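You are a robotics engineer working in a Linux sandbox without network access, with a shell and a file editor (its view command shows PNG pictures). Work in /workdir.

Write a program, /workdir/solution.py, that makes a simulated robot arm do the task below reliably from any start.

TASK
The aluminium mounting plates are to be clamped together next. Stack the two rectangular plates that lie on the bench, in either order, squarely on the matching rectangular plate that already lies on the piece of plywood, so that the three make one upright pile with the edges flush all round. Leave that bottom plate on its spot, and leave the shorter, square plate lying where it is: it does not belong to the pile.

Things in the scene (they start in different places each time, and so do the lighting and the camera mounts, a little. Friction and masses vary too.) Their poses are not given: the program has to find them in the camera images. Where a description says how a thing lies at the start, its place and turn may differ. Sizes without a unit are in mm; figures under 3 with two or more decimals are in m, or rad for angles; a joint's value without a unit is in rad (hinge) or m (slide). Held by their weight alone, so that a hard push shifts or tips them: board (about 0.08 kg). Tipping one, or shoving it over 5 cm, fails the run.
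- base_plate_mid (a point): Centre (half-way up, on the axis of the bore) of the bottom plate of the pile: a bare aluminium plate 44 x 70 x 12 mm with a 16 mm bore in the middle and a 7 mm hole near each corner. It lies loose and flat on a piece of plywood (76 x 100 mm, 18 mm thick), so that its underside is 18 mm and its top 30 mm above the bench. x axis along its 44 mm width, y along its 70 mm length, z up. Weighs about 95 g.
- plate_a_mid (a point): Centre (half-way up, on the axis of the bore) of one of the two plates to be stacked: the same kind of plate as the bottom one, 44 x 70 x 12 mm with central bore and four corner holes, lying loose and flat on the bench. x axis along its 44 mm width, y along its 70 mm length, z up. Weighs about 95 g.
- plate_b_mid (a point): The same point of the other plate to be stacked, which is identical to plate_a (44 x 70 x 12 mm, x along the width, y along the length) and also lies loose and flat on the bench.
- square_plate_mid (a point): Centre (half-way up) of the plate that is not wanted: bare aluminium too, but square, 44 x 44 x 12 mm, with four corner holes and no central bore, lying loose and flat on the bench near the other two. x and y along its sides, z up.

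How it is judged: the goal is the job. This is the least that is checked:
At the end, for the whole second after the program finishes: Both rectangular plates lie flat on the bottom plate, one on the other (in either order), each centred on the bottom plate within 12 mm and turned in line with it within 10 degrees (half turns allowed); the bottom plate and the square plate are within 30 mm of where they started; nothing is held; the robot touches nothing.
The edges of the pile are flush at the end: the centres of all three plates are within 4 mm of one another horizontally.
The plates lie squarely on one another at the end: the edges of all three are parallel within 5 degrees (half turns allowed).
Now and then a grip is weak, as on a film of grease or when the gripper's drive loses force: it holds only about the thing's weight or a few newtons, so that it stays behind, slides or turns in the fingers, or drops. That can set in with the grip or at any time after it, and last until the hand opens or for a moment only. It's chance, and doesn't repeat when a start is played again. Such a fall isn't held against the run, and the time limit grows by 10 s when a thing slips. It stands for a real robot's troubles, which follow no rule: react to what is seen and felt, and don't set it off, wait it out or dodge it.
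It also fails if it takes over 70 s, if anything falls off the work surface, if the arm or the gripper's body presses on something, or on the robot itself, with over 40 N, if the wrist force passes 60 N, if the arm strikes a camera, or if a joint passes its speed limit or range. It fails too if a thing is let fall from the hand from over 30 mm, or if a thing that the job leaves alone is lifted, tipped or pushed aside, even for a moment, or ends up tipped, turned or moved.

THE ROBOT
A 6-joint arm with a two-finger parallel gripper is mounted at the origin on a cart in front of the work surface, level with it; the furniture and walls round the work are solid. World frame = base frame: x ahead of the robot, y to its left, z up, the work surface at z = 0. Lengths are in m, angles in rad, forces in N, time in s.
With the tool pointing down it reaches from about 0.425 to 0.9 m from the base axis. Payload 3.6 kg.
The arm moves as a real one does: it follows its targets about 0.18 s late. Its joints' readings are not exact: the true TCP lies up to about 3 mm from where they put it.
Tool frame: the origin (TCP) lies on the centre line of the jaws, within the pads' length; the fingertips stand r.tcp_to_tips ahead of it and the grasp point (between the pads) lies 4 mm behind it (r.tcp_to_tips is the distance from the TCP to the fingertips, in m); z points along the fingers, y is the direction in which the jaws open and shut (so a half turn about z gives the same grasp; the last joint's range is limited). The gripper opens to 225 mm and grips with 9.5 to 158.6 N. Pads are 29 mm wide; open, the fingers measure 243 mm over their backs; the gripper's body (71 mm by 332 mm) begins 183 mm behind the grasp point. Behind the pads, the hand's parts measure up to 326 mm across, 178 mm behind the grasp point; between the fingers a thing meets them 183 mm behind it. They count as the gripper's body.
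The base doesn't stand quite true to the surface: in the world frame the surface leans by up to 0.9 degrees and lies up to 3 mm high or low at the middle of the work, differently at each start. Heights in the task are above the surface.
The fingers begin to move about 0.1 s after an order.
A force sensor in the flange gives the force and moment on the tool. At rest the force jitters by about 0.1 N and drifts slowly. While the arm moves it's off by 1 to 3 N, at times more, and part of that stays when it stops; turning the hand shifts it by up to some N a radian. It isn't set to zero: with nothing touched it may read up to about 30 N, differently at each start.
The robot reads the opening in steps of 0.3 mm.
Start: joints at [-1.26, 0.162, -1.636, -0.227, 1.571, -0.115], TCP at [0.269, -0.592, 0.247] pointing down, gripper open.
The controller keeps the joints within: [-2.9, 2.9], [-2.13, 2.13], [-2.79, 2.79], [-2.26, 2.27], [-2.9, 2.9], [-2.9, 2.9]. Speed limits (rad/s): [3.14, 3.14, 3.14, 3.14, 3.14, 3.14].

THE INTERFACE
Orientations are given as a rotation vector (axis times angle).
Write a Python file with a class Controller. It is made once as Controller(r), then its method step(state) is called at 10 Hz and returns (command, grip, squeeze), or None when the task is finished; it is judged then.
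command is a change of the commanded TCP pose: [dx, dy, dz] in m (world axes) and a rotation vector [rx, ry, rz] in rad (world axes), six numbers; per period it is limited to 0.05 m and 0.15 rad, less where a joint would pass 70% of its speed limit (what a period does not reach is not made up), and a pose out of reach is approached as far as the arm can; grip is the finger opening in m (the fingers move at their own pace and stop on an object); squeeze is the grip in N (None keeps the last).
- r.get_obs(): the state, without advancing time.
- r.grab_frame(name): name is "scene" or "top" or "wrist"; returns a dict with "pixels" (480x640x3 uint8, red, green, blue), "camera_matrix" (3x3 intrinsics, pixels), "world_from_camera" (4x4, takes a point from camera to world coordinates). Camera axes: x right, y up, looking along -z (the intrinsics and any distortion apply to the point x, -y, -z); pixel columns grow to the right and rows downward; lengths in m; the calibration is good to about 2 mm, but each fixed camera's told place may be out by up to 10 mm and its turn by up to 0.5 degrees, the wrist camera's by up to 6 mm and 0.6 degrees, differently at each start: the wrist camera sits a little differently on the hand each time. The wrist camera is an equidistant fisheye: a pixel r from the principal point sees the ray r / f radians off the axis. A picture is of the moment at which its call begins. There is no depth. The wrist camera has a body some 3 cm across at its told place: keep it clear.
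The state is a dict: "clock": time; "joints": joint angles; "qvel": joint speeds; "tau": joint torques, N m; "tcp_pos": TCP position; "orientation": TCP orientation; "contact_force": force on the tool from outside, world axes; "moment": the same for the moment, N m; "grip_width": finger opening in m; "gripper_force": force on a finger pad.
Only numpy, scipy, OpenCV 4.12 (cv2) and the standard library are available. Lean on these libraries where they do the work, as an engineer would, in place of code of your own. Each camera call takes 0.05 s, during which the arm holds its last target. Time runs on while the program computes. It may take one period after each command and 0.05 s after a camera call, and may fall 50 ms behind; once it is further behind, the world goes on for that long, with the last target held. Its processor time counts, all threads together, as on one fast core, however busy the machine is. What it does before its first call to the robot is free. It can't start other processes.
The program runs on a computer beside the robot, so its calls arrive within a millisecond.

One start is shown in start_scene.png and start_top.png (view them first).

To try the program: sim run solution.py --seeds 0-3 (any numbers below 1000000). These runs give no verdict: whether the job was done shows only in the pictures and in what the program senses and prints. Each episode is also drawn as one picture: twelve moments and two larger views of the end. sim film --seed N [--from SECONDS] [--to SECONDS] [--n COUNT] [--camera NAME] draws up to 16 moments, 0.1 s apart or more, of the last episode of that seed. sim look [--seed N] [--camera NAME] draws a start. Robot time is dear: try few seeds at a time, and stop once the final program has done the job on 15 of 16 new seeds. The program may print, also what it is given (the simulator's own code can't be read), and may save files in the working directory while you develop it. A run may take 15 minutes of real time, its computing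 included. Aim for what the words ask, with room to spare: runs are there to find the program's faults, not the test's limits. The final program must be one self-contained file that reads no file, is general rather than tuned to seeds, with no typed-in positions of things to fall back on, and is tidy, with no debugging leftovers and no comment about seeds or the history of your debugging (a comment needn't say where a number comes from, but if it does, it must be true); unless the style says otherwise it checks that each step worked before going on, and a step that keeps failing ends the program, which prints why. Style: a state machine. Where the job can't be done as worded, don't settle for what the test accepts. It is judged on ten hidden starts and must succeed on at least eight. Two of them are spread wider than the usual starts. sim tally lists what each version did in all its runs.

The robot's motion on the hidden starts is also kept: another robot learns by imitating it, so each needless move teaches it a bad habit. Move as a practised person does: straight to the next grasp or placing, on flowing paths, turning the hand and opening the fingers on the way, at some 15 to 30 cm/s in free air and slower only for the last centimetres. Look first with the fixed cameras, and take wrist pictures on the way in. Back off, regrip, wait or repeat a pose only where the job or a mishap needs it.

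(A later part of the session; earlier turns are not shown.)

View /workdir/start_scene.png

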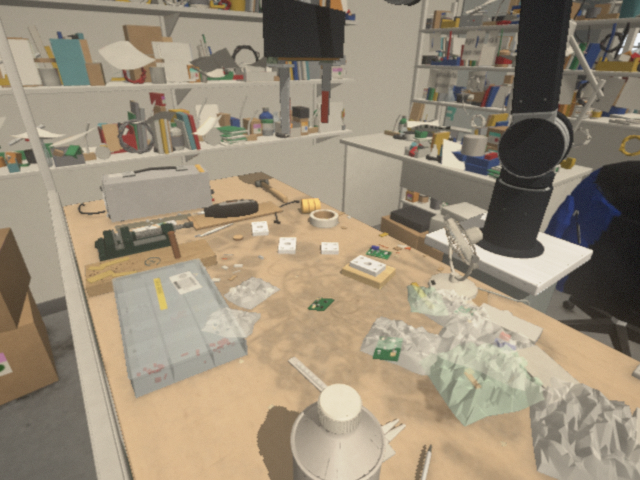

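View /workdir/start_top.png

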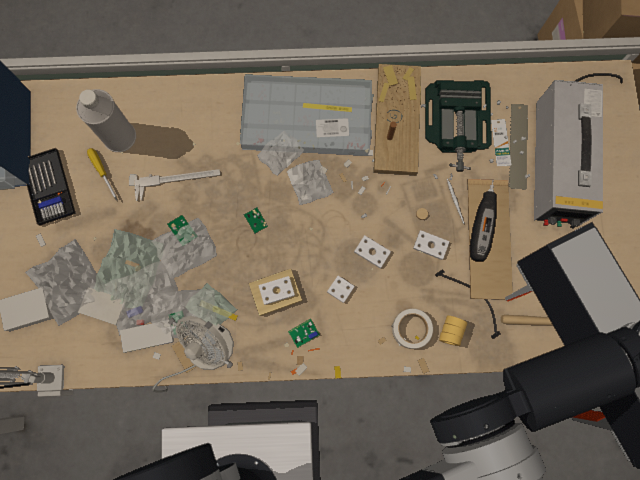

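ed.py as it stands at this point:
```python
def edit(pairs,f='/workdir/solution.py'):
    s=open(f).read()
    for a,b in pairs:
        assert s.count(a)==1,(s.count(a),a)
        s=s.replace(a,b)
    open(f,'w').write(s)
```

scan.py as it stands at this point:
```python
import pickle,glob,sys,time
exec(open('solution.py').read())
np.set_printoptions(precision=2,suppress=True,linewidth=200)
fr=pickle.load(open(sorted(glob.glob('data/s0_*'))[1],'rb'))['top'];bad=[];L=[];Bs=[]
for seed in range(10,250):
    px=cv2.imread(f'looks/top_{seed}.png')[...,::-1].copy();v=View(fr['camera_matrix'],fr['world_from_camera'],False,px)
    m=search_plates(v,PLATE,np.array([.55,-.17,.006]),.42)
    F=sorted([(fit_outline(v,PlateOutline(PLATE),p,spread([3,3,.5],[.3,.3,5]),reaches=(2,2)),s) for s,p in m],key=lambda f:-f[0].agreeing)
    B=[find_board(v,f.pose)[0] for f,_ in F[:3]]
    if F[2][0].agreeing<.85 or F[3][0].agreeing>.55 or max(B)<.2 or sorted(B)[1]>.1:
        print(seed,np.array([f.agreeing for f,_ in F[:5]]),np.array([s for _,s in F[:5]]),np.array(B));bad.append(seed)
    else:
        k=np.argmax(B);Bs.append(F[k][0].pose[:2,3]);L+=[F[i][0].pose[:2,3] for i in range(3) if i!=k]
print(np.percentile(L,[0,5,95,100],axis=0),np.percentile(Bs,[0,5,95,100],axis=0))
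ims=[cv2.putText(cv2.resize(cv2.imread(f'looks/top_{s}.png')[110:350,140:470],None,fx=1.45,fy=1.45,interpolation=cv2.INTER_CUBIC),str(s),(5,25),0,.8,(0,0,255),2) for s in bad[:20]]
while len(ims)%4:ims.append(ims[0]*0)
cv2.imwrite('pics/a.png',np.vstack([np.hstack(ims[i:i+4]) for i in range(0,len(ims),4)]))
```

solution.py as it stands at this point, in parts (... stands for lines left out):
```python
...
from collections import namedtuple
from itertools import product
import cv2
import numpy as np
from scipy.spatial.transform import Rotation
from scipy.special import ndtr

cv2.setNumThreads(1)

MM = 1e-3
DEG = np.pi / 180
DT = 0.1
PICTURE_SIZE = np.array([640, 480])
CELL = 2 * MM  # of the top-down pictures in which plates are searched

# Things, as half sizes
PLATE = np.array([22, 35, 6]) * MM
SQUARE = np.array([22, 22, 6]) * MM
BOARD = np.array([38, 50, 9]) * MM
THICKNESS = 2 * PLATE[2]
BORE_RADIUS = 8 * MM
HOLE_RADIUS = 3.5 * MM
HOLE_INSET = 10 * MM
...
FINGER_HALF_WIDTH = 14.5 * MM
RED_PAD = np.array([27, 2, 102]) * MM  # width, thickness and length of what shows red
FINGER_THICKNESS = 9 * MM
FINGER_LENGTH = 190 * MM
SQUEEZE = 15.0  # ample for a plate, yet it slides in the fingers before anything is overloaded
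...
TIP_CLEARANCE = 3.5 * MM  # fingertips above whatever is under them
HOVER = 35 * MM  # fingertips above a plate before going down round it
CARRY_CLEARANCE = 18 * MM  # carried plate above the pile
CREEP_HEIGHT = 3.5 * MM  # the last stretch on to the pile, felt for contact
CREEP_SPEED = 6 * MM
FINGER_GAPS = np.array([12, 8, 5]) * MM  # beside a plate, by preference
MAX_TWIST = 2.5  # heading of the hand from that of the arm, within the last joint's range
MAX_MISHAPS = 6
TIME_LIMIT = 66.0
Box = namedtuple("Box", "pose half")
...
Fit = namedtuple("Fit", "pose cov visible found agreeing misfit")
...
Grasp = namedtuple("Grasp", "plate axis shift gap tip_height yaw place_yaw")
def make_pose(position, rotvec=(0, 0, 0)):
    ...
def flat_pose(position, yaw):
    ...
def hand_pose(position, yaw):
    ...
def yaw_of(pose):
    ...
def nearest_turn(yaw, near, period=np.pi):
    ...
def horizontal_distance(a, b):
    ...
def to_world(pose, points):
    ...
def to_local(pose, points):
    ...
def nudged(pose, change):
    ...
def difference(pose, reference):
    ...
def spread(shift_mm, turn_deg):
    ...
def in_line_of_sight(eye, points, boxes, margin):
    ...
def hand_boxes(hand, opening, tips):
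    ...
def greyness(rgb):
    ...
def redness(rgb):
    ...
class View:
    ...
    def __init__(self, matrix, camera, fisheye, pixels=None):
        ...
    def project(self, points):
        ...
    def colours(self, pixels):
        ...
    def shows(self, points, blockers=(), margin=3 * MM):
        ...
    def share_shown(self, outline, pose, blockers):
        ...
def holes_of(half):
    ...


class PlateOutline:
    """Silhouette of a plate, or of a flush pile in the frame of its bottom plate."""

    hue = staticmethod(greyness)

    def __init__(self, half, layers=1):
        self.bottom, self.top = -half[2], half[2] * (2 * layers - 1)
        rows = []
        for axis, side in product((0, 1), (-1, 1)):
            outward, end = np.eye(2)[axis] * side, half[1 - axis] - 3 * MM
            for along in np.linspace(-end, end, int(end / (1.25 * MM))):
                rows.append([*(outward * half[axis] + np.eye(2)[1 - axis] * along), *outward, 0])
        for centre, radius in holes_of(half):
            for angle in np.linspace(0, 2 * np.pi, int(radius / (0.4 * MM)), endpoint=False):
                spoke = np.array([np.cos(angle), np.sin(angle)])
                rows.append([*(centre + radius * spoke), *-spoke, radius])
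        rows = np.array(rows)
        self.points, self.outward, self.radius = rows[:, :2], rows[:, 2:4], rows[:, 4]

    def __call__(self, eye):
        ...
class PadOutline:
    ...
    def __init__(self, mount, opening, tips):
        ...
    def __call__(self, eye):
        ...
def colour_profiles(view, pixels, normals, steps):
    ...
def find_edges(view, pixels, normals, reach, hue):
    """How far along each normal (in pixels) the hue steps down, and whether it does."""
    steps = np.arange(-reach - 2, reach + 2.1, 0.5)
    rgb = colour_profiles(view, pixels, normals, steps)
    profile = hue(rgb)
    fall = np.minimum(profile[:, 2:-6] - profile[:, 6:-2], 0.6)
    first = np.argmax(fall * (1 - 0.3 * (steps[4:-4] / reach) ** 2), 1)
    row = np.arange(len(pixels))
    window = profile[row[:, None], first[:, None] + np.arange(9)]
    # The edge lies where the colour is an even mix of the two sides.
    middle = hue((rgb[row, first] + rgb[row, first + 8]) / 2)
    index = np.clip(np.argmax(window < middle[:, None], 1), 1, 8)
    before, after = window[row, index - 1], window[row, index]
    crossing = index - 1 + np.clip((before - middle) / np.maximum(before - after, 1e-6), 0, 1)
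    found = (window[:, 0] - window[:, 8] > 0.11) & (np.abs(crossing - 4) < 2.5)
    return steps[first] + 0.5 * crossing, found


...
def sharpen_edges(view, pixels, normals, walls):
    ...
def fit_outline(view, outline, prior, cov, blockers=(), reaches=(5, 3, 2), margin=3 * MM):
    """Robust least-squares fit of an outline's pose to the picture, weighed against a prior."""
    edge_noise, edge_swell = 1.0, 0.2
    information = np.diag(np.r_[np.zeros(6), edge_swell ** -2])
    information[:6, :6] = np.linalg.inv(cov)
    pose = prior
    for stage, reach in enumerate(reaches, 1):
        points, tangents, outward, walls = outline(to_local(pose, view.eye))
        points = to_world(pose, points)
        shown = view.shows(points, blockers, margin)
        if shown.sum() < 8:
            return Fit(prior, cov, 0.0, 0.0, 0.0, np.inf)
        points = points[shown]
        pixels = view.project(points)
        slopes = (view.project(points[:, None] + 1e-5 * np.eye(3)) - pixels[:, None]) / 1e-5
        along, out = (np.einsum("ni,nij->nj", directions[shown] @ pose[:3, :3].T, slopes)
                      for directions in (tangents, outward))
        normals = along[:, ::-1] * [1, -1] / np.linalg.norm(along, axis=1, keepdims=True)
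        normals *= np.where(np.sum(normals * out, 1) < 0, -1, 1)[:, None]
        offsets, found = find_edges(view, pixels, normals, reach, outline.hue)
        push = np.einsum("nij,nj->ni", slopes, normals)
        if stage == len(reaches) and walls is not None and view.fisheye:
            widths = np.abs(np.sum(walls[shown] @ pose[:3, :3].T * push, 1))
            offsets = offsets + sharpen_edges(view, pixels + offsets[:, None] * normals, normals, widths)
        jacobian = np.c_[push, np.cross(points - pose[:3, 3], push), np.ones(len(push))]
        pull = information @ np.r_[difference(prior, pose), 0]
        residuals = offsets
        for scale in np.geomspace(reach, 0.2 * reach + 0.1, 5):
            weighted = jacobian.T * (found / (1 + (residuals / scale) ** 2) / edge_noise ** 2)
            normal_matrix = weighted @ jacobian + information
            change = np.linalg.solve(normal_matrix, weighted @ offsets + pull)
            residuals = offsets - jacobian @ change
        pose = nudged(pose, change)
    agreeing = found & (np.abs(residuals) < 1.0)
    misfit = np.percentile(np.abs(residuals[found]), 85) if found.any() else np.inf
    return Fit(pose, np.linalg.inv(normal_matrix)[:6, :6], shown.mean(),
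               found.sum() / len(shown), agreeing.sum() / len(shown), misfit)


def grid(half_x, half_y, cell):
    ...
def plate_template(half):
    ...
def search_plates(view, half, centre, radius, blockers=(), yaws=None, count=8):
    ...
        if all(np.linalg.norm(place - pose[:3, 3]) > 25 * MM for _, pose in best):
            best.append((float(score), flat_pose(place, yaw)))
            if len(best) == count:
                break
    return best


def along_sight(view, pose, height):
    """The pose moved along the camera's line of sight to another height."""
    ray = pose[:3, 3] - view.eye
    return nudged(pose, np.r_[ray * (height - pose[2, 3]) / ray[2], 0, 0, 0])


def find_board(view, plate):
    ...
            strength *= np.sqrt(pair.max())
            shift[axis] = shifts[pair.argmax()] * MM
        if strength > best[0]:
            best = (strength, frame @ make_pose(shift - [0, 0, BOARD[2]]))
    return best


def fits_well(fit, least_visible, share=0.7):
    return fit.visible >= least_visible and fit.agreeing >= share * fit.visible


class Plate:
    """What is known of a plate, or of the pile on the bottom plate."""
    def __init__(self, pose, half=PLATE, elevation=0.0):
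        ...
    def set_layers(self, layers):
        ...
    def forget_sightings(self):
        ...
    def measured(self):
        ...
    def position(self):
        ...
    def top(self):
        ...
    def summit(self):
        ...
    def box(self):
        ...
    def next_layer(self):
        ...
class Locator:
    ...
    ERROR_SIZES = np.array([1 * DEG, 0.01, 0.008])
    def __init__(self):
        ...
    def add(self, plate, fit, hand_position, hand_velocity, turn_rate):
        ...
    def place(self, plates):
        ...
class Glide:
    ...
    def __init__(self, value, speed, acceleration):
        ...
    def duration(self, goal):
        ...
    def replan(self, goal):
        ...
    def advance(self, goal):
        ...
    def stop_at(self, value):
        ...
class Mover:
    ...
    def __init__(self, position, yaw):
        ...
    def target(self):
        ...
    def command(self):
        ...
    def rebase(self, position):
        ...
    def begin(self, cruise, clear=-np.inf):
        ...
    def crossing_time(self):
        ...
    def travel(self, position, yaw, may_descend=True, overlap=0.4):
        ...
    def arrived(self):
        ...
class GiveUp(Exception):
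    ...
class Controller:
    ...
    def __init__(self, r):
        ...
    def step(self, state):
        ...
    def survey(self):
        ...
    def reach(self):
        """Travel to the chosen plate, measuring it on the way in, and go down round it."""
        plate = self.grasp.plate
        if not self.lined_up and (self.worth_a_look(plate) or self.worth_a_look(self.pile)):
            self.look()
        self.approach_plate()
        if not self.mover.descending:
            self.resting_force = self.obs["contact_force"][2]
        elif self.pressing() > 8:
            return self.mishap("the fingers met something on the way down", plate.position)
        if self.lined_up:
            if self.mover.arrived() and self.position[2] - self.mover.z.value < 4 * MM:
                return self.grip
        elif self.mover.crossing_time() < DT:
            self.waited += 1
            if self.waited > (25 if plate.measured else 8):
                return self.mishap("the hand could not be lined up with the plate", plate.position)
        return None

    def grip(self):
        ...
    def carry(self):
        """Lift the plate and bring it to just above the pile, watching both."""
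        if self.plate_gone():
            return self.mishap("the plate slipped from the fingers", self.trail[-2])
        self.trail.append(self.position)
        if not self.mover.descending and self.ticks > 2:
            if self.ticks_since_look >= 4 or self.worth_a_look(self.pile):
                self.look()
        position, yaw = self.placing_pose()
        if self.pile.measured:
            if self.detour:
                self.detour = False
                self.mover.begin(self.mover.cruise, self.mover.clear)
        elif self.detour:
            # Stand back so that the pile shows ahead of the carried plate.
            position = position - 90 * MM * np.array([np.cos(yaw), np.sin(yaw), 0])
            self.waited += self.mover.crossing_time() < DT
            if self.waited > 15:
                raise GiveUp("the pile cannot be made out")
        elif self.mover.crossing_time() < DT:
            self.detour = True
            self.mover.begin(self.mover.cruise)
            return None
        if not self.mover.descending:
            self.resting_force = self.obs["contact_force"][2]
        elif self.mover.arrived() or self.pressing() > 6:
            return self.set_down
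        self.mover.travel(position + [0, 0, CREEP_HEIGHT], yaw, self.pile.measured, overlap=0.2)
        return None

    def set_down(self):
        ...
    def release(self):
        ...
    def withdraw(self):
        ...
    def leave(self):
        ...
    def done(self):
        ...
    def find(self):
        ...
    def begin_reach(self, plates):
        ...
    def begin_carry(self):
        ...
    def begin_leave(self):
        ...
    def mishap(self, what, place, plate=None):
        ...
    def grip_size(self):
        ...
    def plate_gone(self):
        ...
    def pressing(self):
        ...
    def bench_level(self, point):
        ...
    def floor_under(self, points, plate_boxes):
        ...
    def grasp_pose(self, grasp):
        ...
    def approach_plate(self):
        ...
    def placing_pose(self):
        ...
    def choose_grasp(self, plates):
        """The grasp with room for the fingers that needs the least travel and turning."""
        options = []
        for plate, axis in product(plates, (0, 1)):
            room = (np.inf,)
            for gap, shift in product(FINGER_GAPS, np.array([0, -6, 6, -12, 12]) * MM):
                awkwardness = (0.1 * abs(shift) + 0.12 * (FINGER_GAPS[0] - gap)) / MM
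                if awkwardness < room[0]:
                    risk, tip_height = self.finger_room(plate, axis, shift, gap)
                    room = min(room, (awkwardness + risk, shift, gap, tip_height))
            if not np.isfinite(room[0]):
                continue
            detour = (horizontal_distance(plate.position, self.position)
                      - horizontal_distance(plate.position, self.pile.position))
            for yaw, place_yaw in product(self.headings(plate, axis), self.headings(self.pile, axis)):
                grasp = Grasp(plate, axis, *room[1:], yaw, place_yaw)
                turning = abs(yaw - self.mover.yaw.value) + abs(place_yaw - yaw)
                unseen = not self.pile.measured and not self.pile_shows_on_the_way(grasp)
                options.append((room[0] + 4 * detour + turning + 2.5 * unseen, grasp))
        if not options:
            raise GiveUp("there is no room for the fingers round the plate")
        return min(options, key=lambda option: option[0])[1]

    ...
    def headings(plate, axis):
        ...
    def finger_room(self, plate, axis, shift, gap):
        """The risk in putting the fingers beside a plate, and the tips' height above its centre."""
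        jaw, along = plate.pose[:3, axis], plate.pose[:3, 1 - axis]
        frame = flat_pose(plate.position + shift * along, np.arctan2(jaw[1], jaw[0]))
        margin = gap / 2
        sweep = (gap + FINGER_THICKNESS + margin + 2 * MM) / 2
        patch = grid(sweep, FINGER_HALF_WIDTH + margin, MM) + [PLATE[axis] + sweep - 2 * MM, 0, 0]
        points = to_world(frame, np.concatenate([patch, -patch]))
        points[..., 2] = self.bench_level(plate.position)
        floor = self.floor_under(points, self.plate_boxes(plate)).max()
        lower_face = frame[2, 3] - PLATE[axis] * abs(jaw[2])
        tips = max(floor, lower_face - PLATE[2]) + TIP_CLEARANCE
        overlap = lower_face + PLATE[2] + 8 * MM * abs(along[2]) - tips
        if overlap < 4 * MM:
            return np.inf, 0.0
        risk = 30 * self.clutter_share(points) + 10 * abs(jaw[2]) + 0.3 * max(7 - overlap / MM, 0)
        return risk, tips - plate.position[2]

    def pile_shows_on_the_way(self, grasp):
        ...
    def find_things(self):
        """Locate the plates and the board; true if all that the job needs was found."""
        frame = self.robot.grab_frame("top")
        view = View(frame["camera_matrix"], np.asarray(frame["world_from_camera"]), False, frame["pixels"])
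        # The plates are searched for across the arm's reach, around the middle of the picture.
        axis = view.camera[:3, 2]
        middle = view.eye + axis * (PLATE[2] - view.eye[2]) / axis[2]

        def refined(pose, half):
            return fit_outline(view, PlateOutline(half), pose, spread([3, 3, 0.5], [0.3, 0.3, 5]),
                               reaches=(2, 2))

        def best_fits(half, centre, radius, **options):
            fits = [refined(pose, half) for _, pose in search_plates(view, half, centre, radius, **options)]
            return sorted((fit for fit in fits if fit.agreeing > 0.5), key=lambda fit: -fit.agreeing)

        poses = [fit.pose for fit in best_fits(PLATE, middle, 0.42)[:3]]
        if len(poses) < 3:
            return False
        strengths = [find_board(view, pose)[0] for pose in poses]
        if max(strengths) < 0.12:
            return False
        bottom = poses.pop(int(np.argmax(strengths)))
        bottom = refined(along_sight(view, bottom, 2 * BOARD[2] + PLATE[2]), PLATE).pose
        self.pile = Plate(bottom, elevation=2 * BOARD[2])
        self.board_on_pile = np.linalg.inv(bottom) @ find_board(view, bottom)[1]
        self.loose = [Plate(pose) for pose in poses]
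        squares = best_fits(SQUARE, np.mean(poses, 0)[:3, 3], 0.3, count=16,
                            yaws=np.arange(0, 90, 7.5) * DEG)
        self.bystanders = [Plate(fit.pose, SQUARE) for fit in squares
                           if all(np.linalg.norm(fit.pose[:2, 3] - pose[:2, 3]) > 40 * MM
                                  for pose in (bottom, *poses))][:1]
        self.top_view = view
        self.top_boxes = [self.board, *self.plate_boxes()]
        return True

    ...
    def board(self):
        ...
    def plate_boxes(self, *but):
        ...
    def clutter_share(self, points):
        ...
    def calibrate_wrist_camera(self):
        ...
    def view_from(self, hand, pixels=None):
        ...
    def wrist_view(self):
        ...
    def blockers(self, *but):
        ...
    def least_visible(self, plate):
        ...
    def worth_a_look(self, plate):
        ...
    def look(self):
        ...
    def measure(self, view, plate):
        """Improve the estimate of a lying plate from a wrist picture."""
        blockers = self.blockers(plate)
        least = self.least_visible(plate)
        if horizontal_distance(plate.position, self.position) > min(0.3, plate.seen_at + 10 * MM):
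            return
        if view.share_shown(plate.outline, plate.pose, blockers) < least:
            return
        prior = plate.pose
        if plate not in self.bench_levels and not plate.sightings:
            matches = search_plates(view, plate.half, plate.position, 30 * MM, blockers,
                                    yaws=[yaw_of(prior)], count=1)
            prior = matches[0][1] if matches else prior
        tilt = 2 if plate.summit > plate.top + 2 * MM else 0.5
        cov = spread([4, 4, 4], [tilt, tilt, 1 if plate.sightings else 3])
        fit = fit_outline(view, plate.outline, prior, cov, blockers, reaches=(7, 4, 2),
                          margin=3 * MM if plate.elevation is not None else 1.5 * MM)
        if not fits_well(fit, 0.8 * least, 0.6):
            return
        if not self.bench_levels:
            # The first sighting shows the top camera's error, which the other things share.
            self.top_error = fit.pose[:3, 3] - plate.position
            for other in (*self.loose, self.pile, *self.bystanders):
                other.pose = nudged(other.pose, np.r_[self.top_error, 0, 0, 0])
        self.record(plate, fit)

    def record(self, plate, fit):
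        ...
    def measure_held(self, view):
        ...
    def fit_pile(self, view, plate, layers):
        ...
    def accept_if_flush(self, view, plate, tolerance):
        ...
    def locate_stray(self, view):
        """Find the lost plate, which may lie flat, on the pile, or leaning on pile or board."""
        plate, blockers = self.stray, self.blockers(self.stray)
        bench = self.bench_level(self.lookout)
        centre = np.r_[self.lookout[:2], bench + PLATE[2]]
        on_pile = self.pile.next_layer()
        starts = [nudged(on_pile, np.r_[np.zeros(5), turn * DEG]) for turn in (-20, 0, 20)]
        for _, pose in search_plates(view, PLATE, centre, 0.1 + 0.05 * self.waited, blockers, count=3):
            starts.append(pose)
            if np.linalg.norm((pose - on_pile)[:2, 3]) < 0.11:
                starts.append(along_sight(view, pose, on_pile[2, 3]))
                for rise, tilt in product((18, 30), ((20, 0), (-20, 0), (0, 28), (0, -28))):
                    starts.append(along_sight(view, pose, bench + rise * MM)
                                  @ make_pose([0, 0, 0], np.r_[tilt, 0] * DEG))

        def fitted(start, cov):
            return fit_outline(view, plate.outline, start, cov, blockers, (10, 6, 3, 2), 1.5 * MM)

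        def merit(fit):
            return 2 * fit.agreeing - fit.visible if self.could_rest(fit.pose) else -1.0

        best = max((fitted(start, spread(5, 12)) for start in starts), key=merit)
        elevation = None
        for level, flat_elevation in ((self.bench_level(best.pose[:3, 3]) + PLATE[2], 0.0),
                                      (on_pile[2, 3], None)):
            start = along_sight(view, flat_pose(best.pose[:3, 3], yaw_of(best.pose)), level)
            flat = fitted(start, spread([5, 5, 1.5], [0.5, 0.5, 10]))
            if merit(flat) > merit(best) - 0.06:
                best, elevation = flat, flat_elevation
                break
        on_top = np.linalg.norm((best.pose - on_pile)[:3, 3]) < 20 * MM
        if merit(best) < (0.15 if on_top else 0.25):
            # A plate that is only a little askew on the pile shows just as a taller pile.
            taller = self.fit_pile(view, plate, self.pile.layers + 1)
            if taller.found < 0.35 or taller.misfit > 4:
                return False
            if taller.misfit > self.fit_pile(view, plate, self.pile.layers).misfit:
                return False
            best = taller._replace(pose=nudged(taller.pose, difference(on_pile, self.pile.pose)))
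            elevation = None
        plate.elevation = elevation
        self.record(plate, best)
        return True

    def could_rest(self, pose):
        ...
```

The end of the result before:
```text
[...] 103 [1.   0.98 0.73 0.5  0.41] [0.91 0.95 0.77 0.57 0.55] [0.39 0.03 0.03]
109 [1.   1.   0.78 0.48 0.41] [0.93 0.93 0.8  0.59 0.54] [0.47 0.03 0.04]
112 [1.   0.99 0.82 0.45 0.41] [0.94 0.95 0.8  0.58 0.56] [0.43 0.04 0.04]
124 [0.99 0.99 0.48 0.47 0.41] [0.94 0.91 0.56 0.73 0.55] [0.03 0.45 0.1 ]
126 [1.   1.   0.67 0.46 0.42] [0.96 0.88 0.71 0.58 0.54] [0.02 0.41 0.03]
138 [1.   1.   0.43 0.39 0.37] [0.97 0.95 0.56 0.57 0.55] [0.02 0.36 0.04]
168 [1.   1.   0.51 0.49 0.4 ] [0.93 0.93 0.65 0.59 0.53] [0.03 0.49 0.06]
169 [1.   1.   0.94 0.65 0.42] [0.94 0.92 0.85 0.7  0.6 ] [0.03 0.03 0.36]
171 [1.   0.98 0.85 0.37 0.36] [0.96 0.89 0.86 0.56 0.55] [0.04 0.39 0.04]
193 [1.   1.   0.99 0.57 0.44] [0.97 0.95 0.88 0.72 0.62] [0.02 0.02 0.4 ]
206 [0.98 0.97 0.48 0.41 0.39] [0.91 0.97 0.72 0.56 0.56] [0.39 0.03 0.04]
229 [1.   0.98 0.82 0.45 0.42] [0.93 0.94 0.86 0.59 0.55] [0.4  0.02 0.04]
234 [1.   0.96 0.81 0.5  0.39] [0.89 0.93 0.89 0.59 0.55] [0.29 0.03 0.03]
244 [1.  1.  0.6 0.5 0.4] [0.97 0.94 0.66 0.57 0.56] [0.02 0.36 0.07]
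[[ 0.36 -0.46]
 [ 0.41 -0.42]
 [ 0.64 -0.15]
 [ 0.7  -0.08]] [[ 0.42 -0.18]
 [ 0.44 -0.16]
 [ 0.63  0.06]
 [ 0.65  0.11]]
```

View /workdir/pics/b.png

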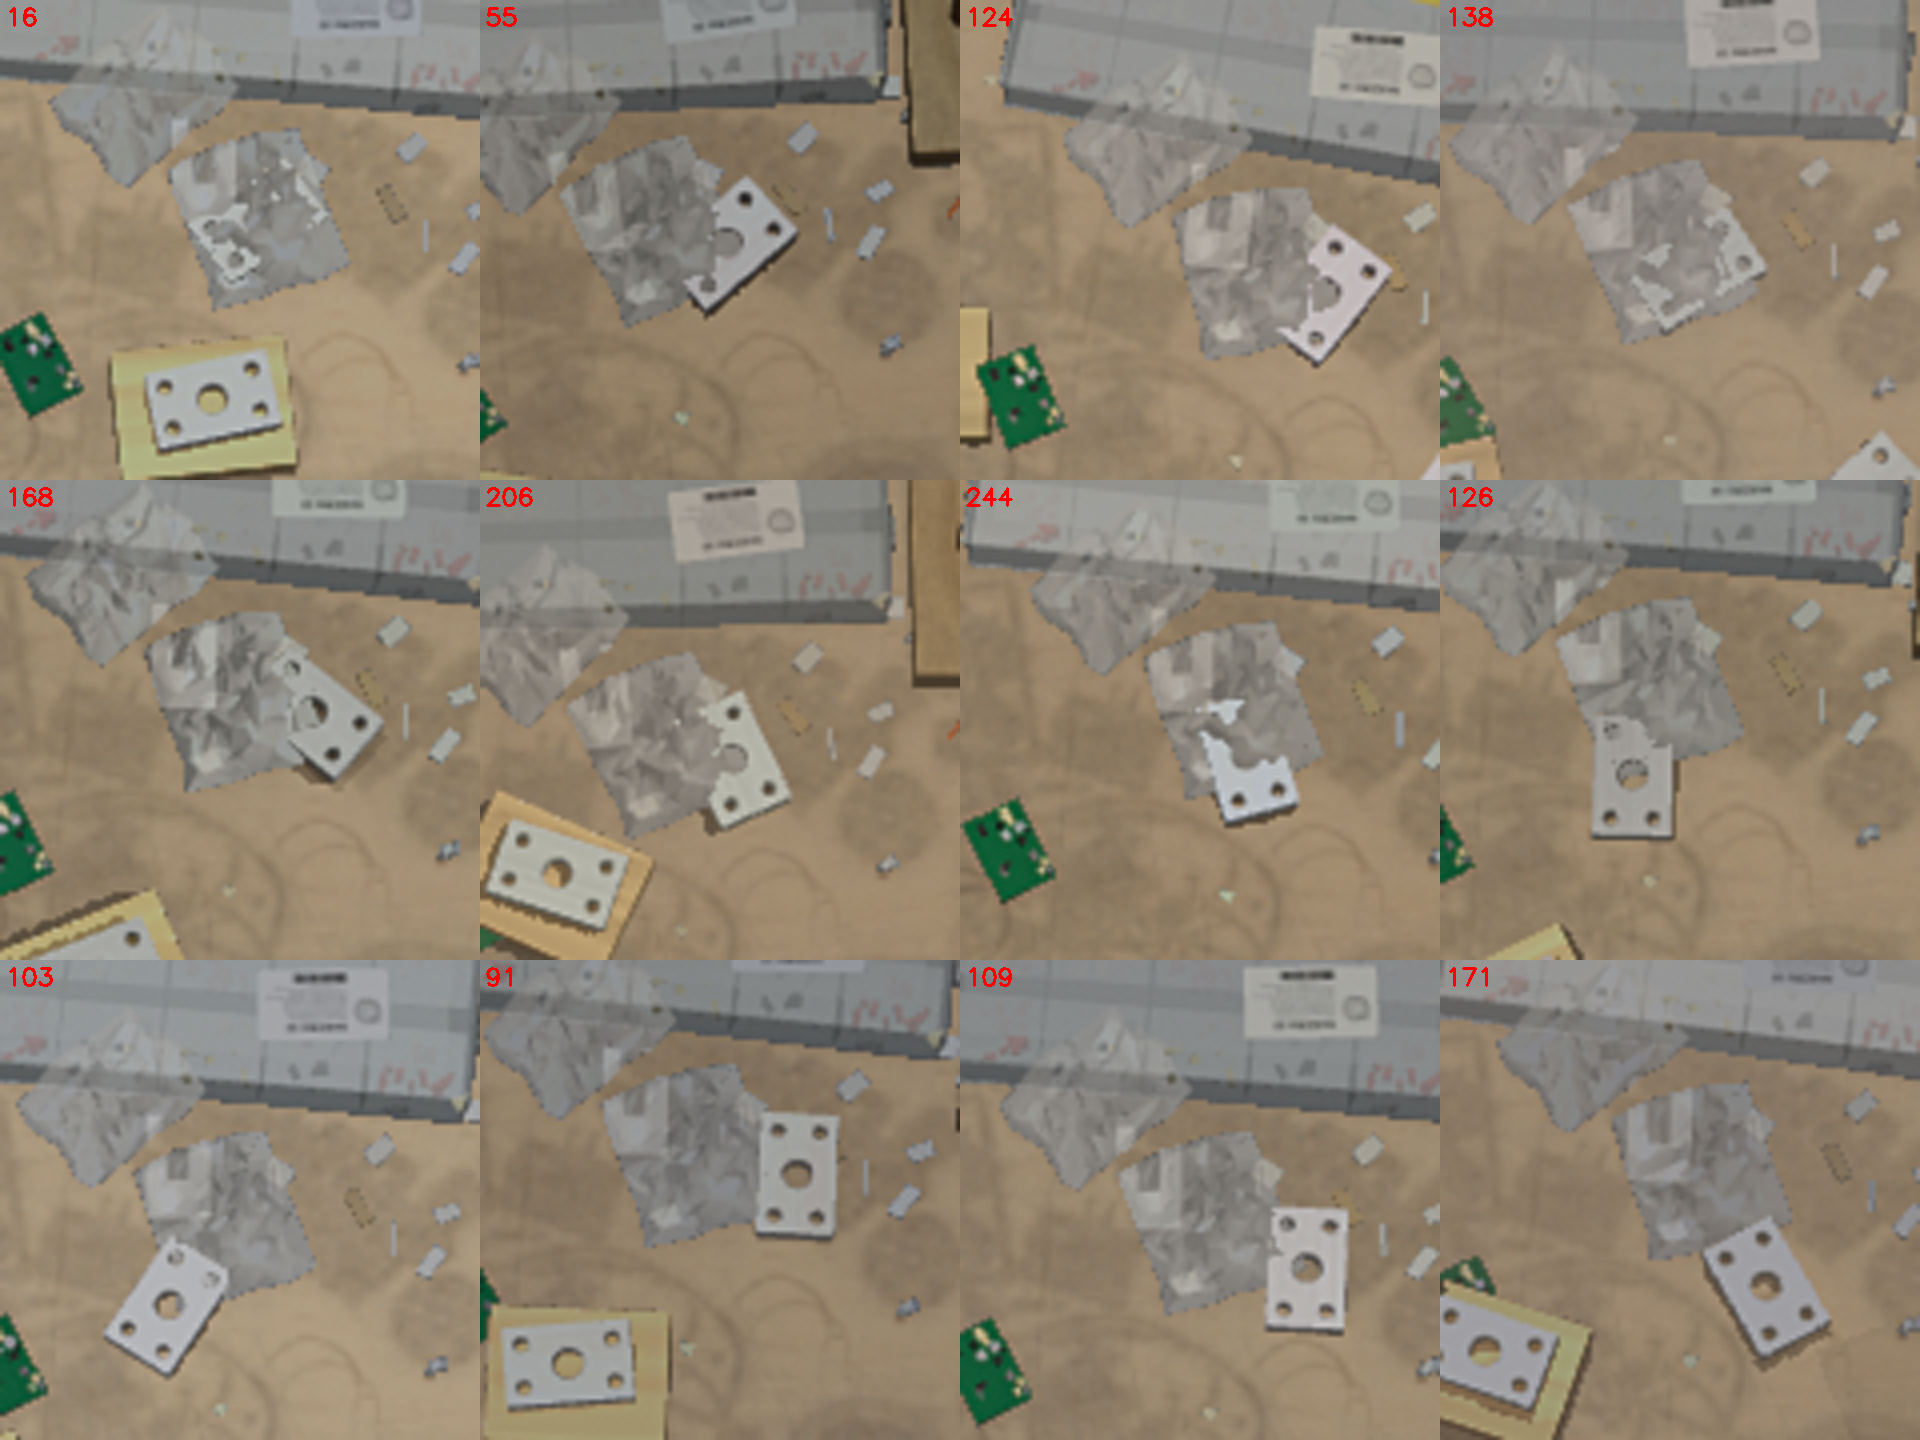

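```bash
cd /workdir; python3 - <<'E'
from ed import edit
edit([
('''    misfit = np.percentile(np.abs(residuals[found]), 85) if found.any() else np.inf
    return Fit(pose, np.linalg.inv(normal_matrix)[:6, :6], shown.mean(),
               found.sum() / len(shown), agreeing.sum() / len(shown), misfit)
''','''    if not agreeing.any():
        return Fit(prior, cov, shown.mean(), 0.0, 0.0, np.inf)
    # Where the thing merges with something of its own hue, its outline counts as hidden.
    sides = outline.hue(colour_profiles(view, pixels, normals, np.array([-2.0, 2.0])))
    merged = ~agreeing & (sides.min(1) > np.median(sides[agreeing, 0]) - EDGE_CONTRAST)
    found &= ~merged
    shares = [np.sum(mask) / len(shown) for mask in (~merged, found, agreeing)]
    return Fit(pose, np.linalg.inv(normal_matrix)[:6, :6], *shares,
               np.percentile(np.abs(residuals[found]), 85))
'''),
("window[:, 8] > 0.11)","window[:, 8] > EDGE_CONTRAST)"),
("CELL = 2 * MM","EDGE_CONTRAST = 0.11  # least step of the log colour ratio that counts as an edge\nCELL = 2 * MM"),
("    def __init__(self, half, layers=1):","    def __init__(self, half, layers=1, holes_only=False):"),
("        for axis, side in product((0, 1), (-1, 1)):\n            outward, end","        for axis, side in () if holes_only else product((0, 1), (-1, 1)):\n            outward, end"),
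('''        def best_fits(half, centre, radius, **options):
            fits = [refined(pose, half) for _, pose in search_plates(view, half, centre, radius, **options)]
            return sorted((fit for fit in fits if fit.agreeing > 0.5), key=lambda fit: -fit.agreeing)

        poses = [fit.pose for fit in best_fits(PLATE, middle, 0.42)[:3]]
''','''        def shows_holes(pose, half):
            holes = PlateOutline(half, holes_only=True)
            return fit_outline(view, holes, pose, spread(0.3, 0.3), reaches=(1,)).agreeing > 0.2

        def best_poses(half, centre, radius, **options):
            fits = [refined(pose, half) for _, pose in search_plates(view, half, centre, radius, **options)]
            return [fit.pose for fit in sorted(fits, key=merit, reverse=True)
                    if merit(fit) > 0.2 and shows_holes(fit.pose, half)]

        poses = best_poses(PLATE, middle, 0.42)[:3]
'''),
("                               reaches=(2, 2))","                               reaches=(3, 2, 2))"),
('''        squares = best_fits(SQUARE, np.mean(poses, 0)[:3, 3], 0.3, count=16,
                            yaws=np.arange(0, 90, 7.5) * DEG)
        self.bystanders = [Plate(fit.pose, SQUARE) for fit in squares
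                           if all(np.linalg.norm(fit.pose[:2, 3] - pose[:2, 3]) > 40 * MM
''','''        squares = best_poses(SQUARE, np.mean(poses, 0)[:3, 3], 0.3, count=12,
                             yaws=np.arange(0, 90, 7.5) * DEG)
        self.bystanders = [Plate(square, SQUARE) for square in squares
                           if all(horizontal_distance(square[:, 3], pose[:, 3]) > 40 * MM
'''),
('''def fits_well(''','''def merit(fit):
    """The share of the outline that agrees with the picture, less the share that contradicts it."""
    return 2 * fit.agreeing - fit.visible


def fits_well('''),
('''        def merit(fit):
            return 2 * fit.agreeing - fit.visible if self.could_rest(fit.pose) else -1.0
''','''        def worth(fit):
            return merit(fit) if self.could_rest(fit.pose) else -1.0
'''),
("for start in starts), key=merit)","for start in starts), key=worth)"),
("if merit(flat) > merit(best) - 0.06:","if worth(flat) > worth(best) - 0.06:"),
("if merit(best) < (0.15","if worth(best) < (0.15"),
("fits_well(fit, 0.8 * least, 0.6)","fits_well(fit, min(least, 0.3), 0.6)"),
("risk = 30 * self.clutter_share(points) +","risk = min(30 * self.clutter_share(points), 6) +"),
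("(0.1 * abs(shift) +","(0.15 * abs(shift) +"),
('''        if not self.mover.descending:
            self.resting_force = self.obs["contact_force"][2]
        elif self.mover.arrived() or''','''        if not self.mover.descending:
            self.resting_force = self.obs["contact_force"][2]
            self.mover.cruise = max(self.mover.cruise, position[2] + CARRY_CLEARANCE)
        elif self.mover.arrived() or'''),
])
E
cat > scan.py <<'E'
import pickle,glob,sys,time
exec(open('solution.py').read())
np.set_printoptions(precision=2,suppress=True,linewidth=200)
d=pickle.load(open(sorted(glob.glob('data/s0_*'))[1],'rb'));ims=[]
class R:
    tcp_to_tips=.008
    def get_obs(s):return d['st']
    def grab_frame(s,n):return d[n]
T=[];G=[]
for seed in range(10,250):
    d['top']['pixels']=px=cv2.imread(f'looks/top_{seed}.png')[...,::-1].copy()
    c=Controller(R());t=time.time();c.step(d['st']);T.append(time.time()-t)
    if c.grasp is None:print(seed,'not found');continue
    g=c.grasp;G.append((g.shift,g.gap,abs(g.yaw+1.145)+abs(g.place_yaw-g.yaw),c.pile_shows_on_the_way(g)))
    v=c.top_view;ag=[fit_outline(v,p.outline,p.pose,spread(.3,.3),reaches=(2,)).agreeing for p in (c.pile,*c.loose,*c.bystanders)]
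    if min(ag)<.7 or len(ag)<4:
        print(seed,np.array(ag));im=cv2.resize(px,None,fx=1.6,fy=1.6)
        for p in (c.pile,*c.loose,*c.bystanders):
            for q in v.project(to_world(p.pose,p.outline(to_local(p.pose,v.eye))[0])):im[int(q[1]*1.6+.8),int(q[0]*1.6+.8)]=(255,0,0) if p.half is PLATE else (0,0,255)
        ims.append(cv2.putText(im[190:540,330:770].copy(),str(seed),(5,25),0,.8,(0,0,255),2))
G=np.array(G);print(np.mean(T),'shift',np.unique(G[:,0]*1e3,return_counts=1),'gap',np.unique(G[:,1]*1e3,return_counts=1),'turn',np.percentile(G[:,2]*57,[10,50,90,100]),'shows',G[:,3].mean())
ims=ims[:20]
while len(ims)%4:ims.append(ims[0]*0)
cv2.imwrite('pics/a.png',np.vstack([np.hstack(ims[i:i+4]) for i in range(0,len(ims),4)])[...,::-1])
E
python3 scan.py
```

View /workdir/pics/a.png

```text
16 not found
26 [1. 1. 1.]
28 [1.   1.   0.94]
33 [1.   0.85 0.89]
34 [1.   1.   0.98]
35 [1. 1. 1.]
55 not found
65 [0.99 0.87 0.83 0.59]
90 [1.   0.99 0.97]
100 [1. 1. 1.]
101 [1.   1.   0.99]
102 [1.   0.97 0.93]
118 [1.   1.   0.99]
120 [1.   1.   0.97]
124 not found
125 [1. 1. 1.]
126 [1.   1.   0.67 0.96]
132 [1.   0.99 0.94]
137 [1.   1.   0.89 0.58]
138 not found
140 [1.   1.   0.93]
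141 [0.96 0.96 0.88]
143 [0.99 1.   1.  ]
148 [1. 1. 1.]
152 [0.91 1.   1.  ]
154 [0.98 0.93 0.89]
156 [1.   1.   0.95]
168 [1.   0.99 0.51 0.96]
172 [1.   1.   0.99]
189 [1.   1.   0.95]
195 [1.   0.98 0.94]
196 [0.95 1.   1.  ]
198 [0.98 1.   0.98]
206 not found
218 [0.99 0.94 0.91]
226 [1. 1. 1.]
234 [1.   0.95 0.81]
242 [1. 1. 1.]
244 [1.  1.  0.6 1. ]
0.3635843187570572 shift (array([0., 6.]), array([234,   1])) gap (array([ 5.,  8., 12.]), array([  6,   1, 228])) turn [ 54.52  93.41 150.19 195.28] shows 0.9957446808510638
```

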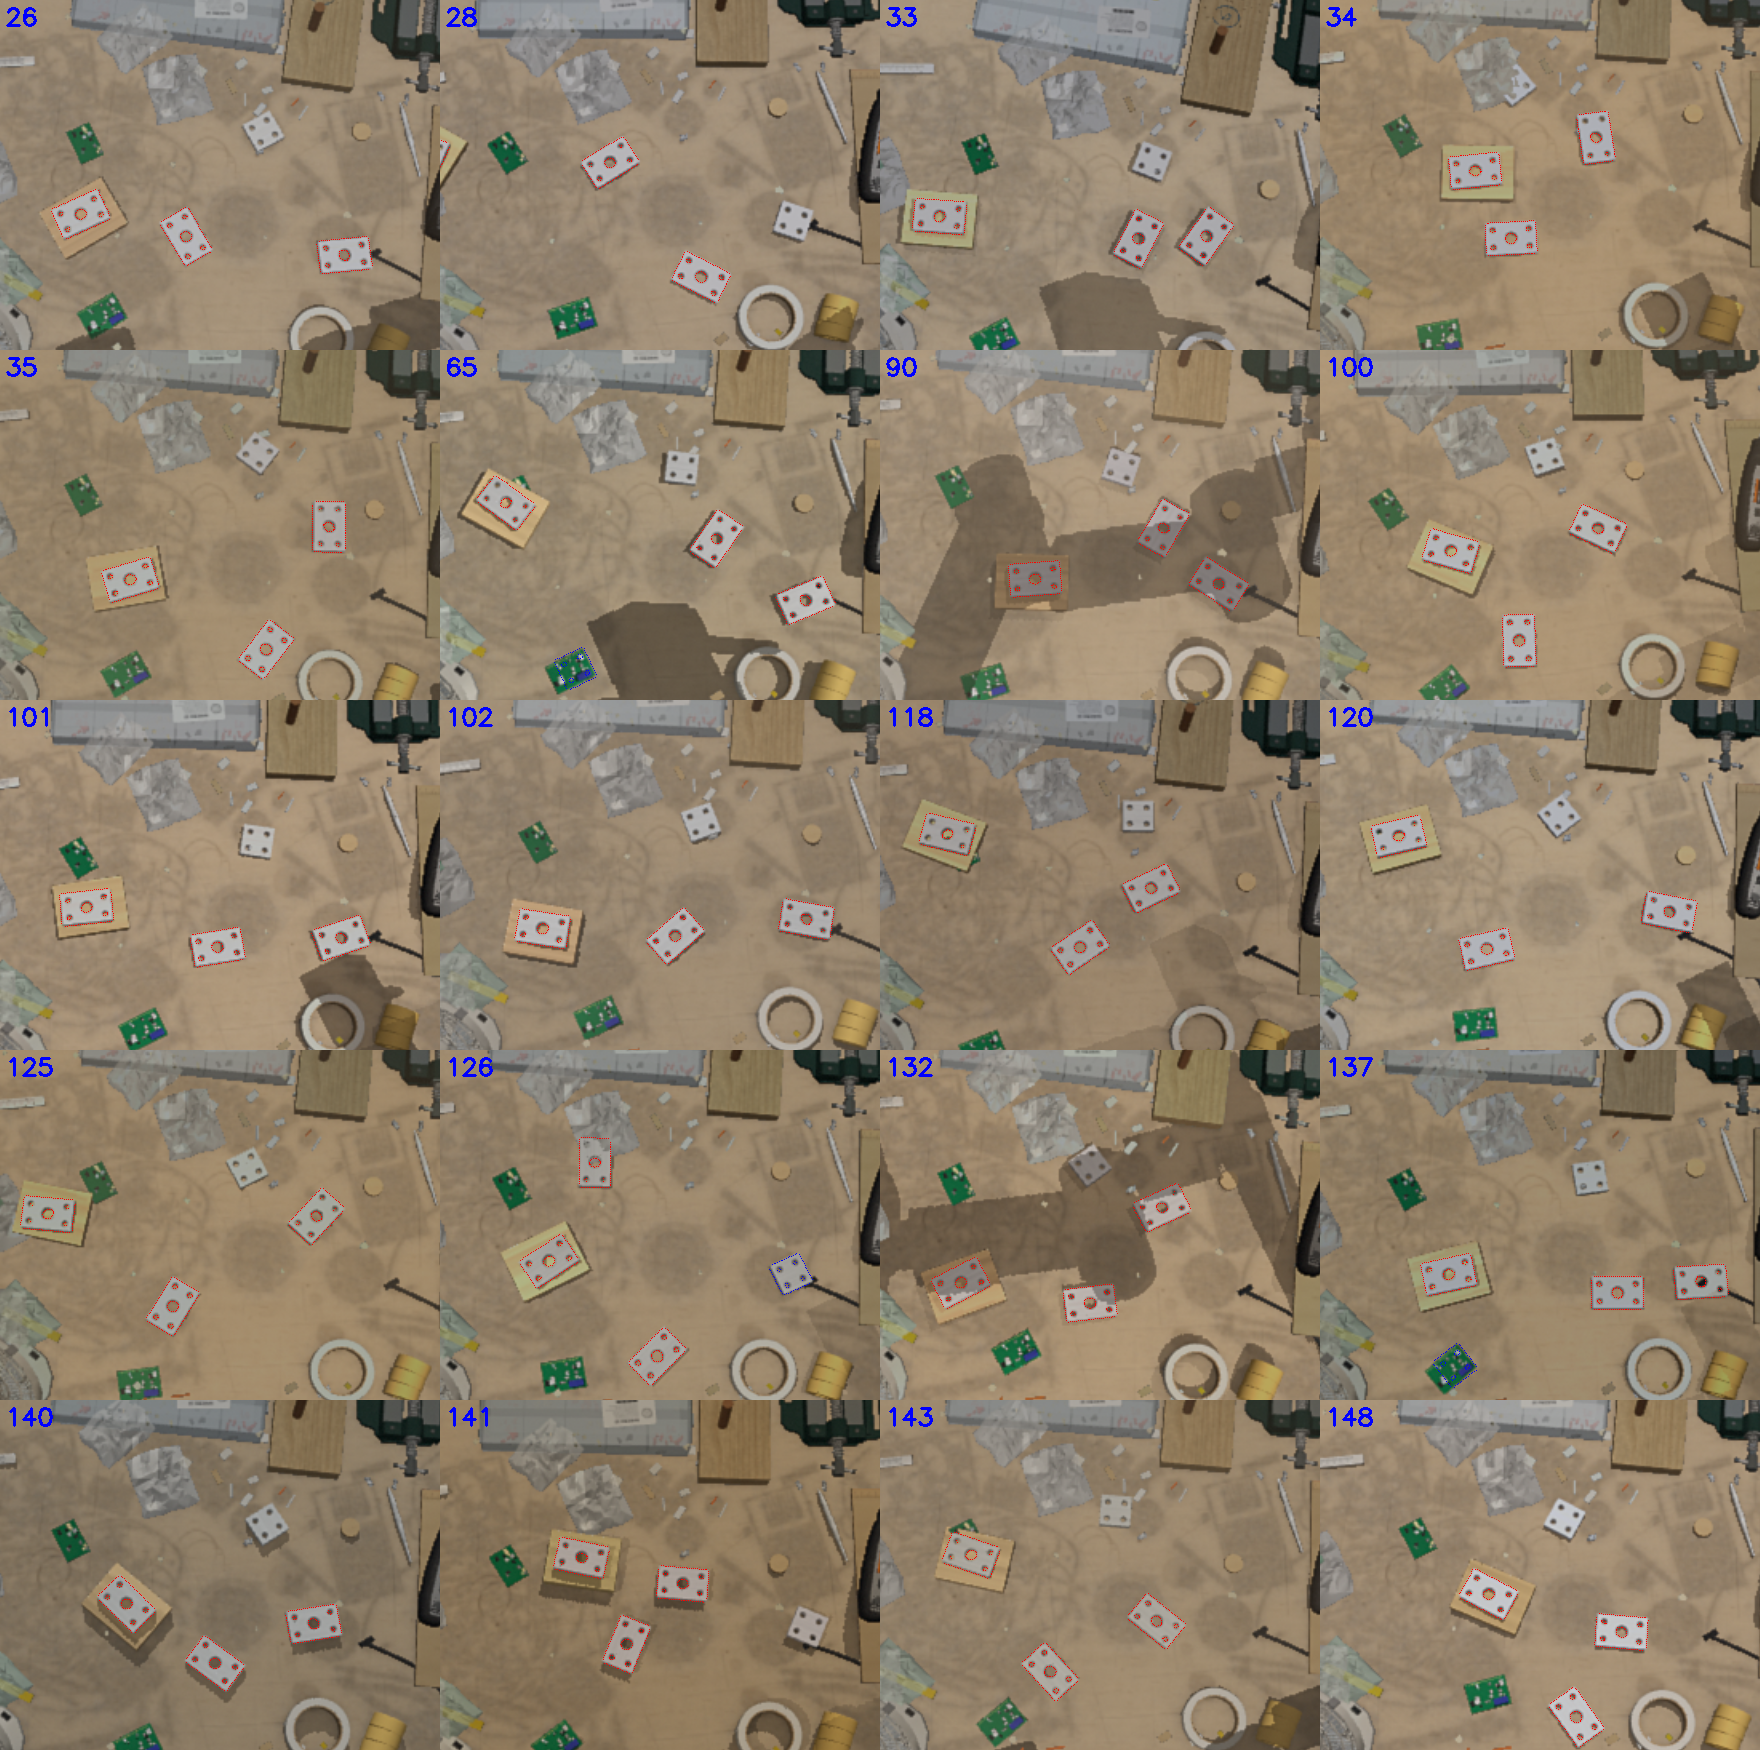

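```bash
cd /workdir; python3 - <<'E'
from ed import edit
edit([
("    def __init__(self, half, layers=1, holes_only=False):","    def __init__(self, half, layers=1):"),
("() if holes_only else product","product"),
('''        def shows_holes(pose, half):
            holes = PlateOutline(half, holes_only=True)
            return fit_outline(view, holes, pose, spread(0.3, 0.3), reaches=(1,)).agreeing > 0.2

''',''),
("shows_holes(fit.pose, half)]","count_holes(view, fit.pose, half) >= 2]"),
('''def along_sight(''','''def count_holes(view, pose, half):
    """How many of a plate's holes show darker than the metal all round them."""
    spokes = np.array([[0, 0], [1, 0], [0, 1], [-1, 0], [0, -1]])
    spots = np.array([centre + (radius + 3 * MM) * spokes for centre, radius in holes_of(half)])
    blue = view.colours(view.project(to_world(pose, np.insert(spots, 2, half[2], axis=2))))[..., 2]
    return np.sum(blue[:, 0] < 0.85 * blue[:, 1:].min(1))


def along_sight('''),
])
E
python3 scan.py
```

View /workdir/pics/a.png

```text
16 not found
34 [1.   1.   0.98]
55 [1.   1.   0.51 1.  ]
124 [1.   0.99 0.47 1.  ]
126 [1.   1.   0.67 0.96]
138 not found
168 [1.   0.99 0.51 0.96]
195 [1.   0.98 0.94]
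206 [0.99 0.97 0.48 0.89]
244 [1.  1.  0.6 1. ]
0.3536299695571264 shift (array([0., 6.]), array([237,   1])) gap (array([ 5.,  8., 12.]), array([  6,   1, 231])) turn [ 54.78  93.42 150.82 195.28] shows 0.9957983193277311
```

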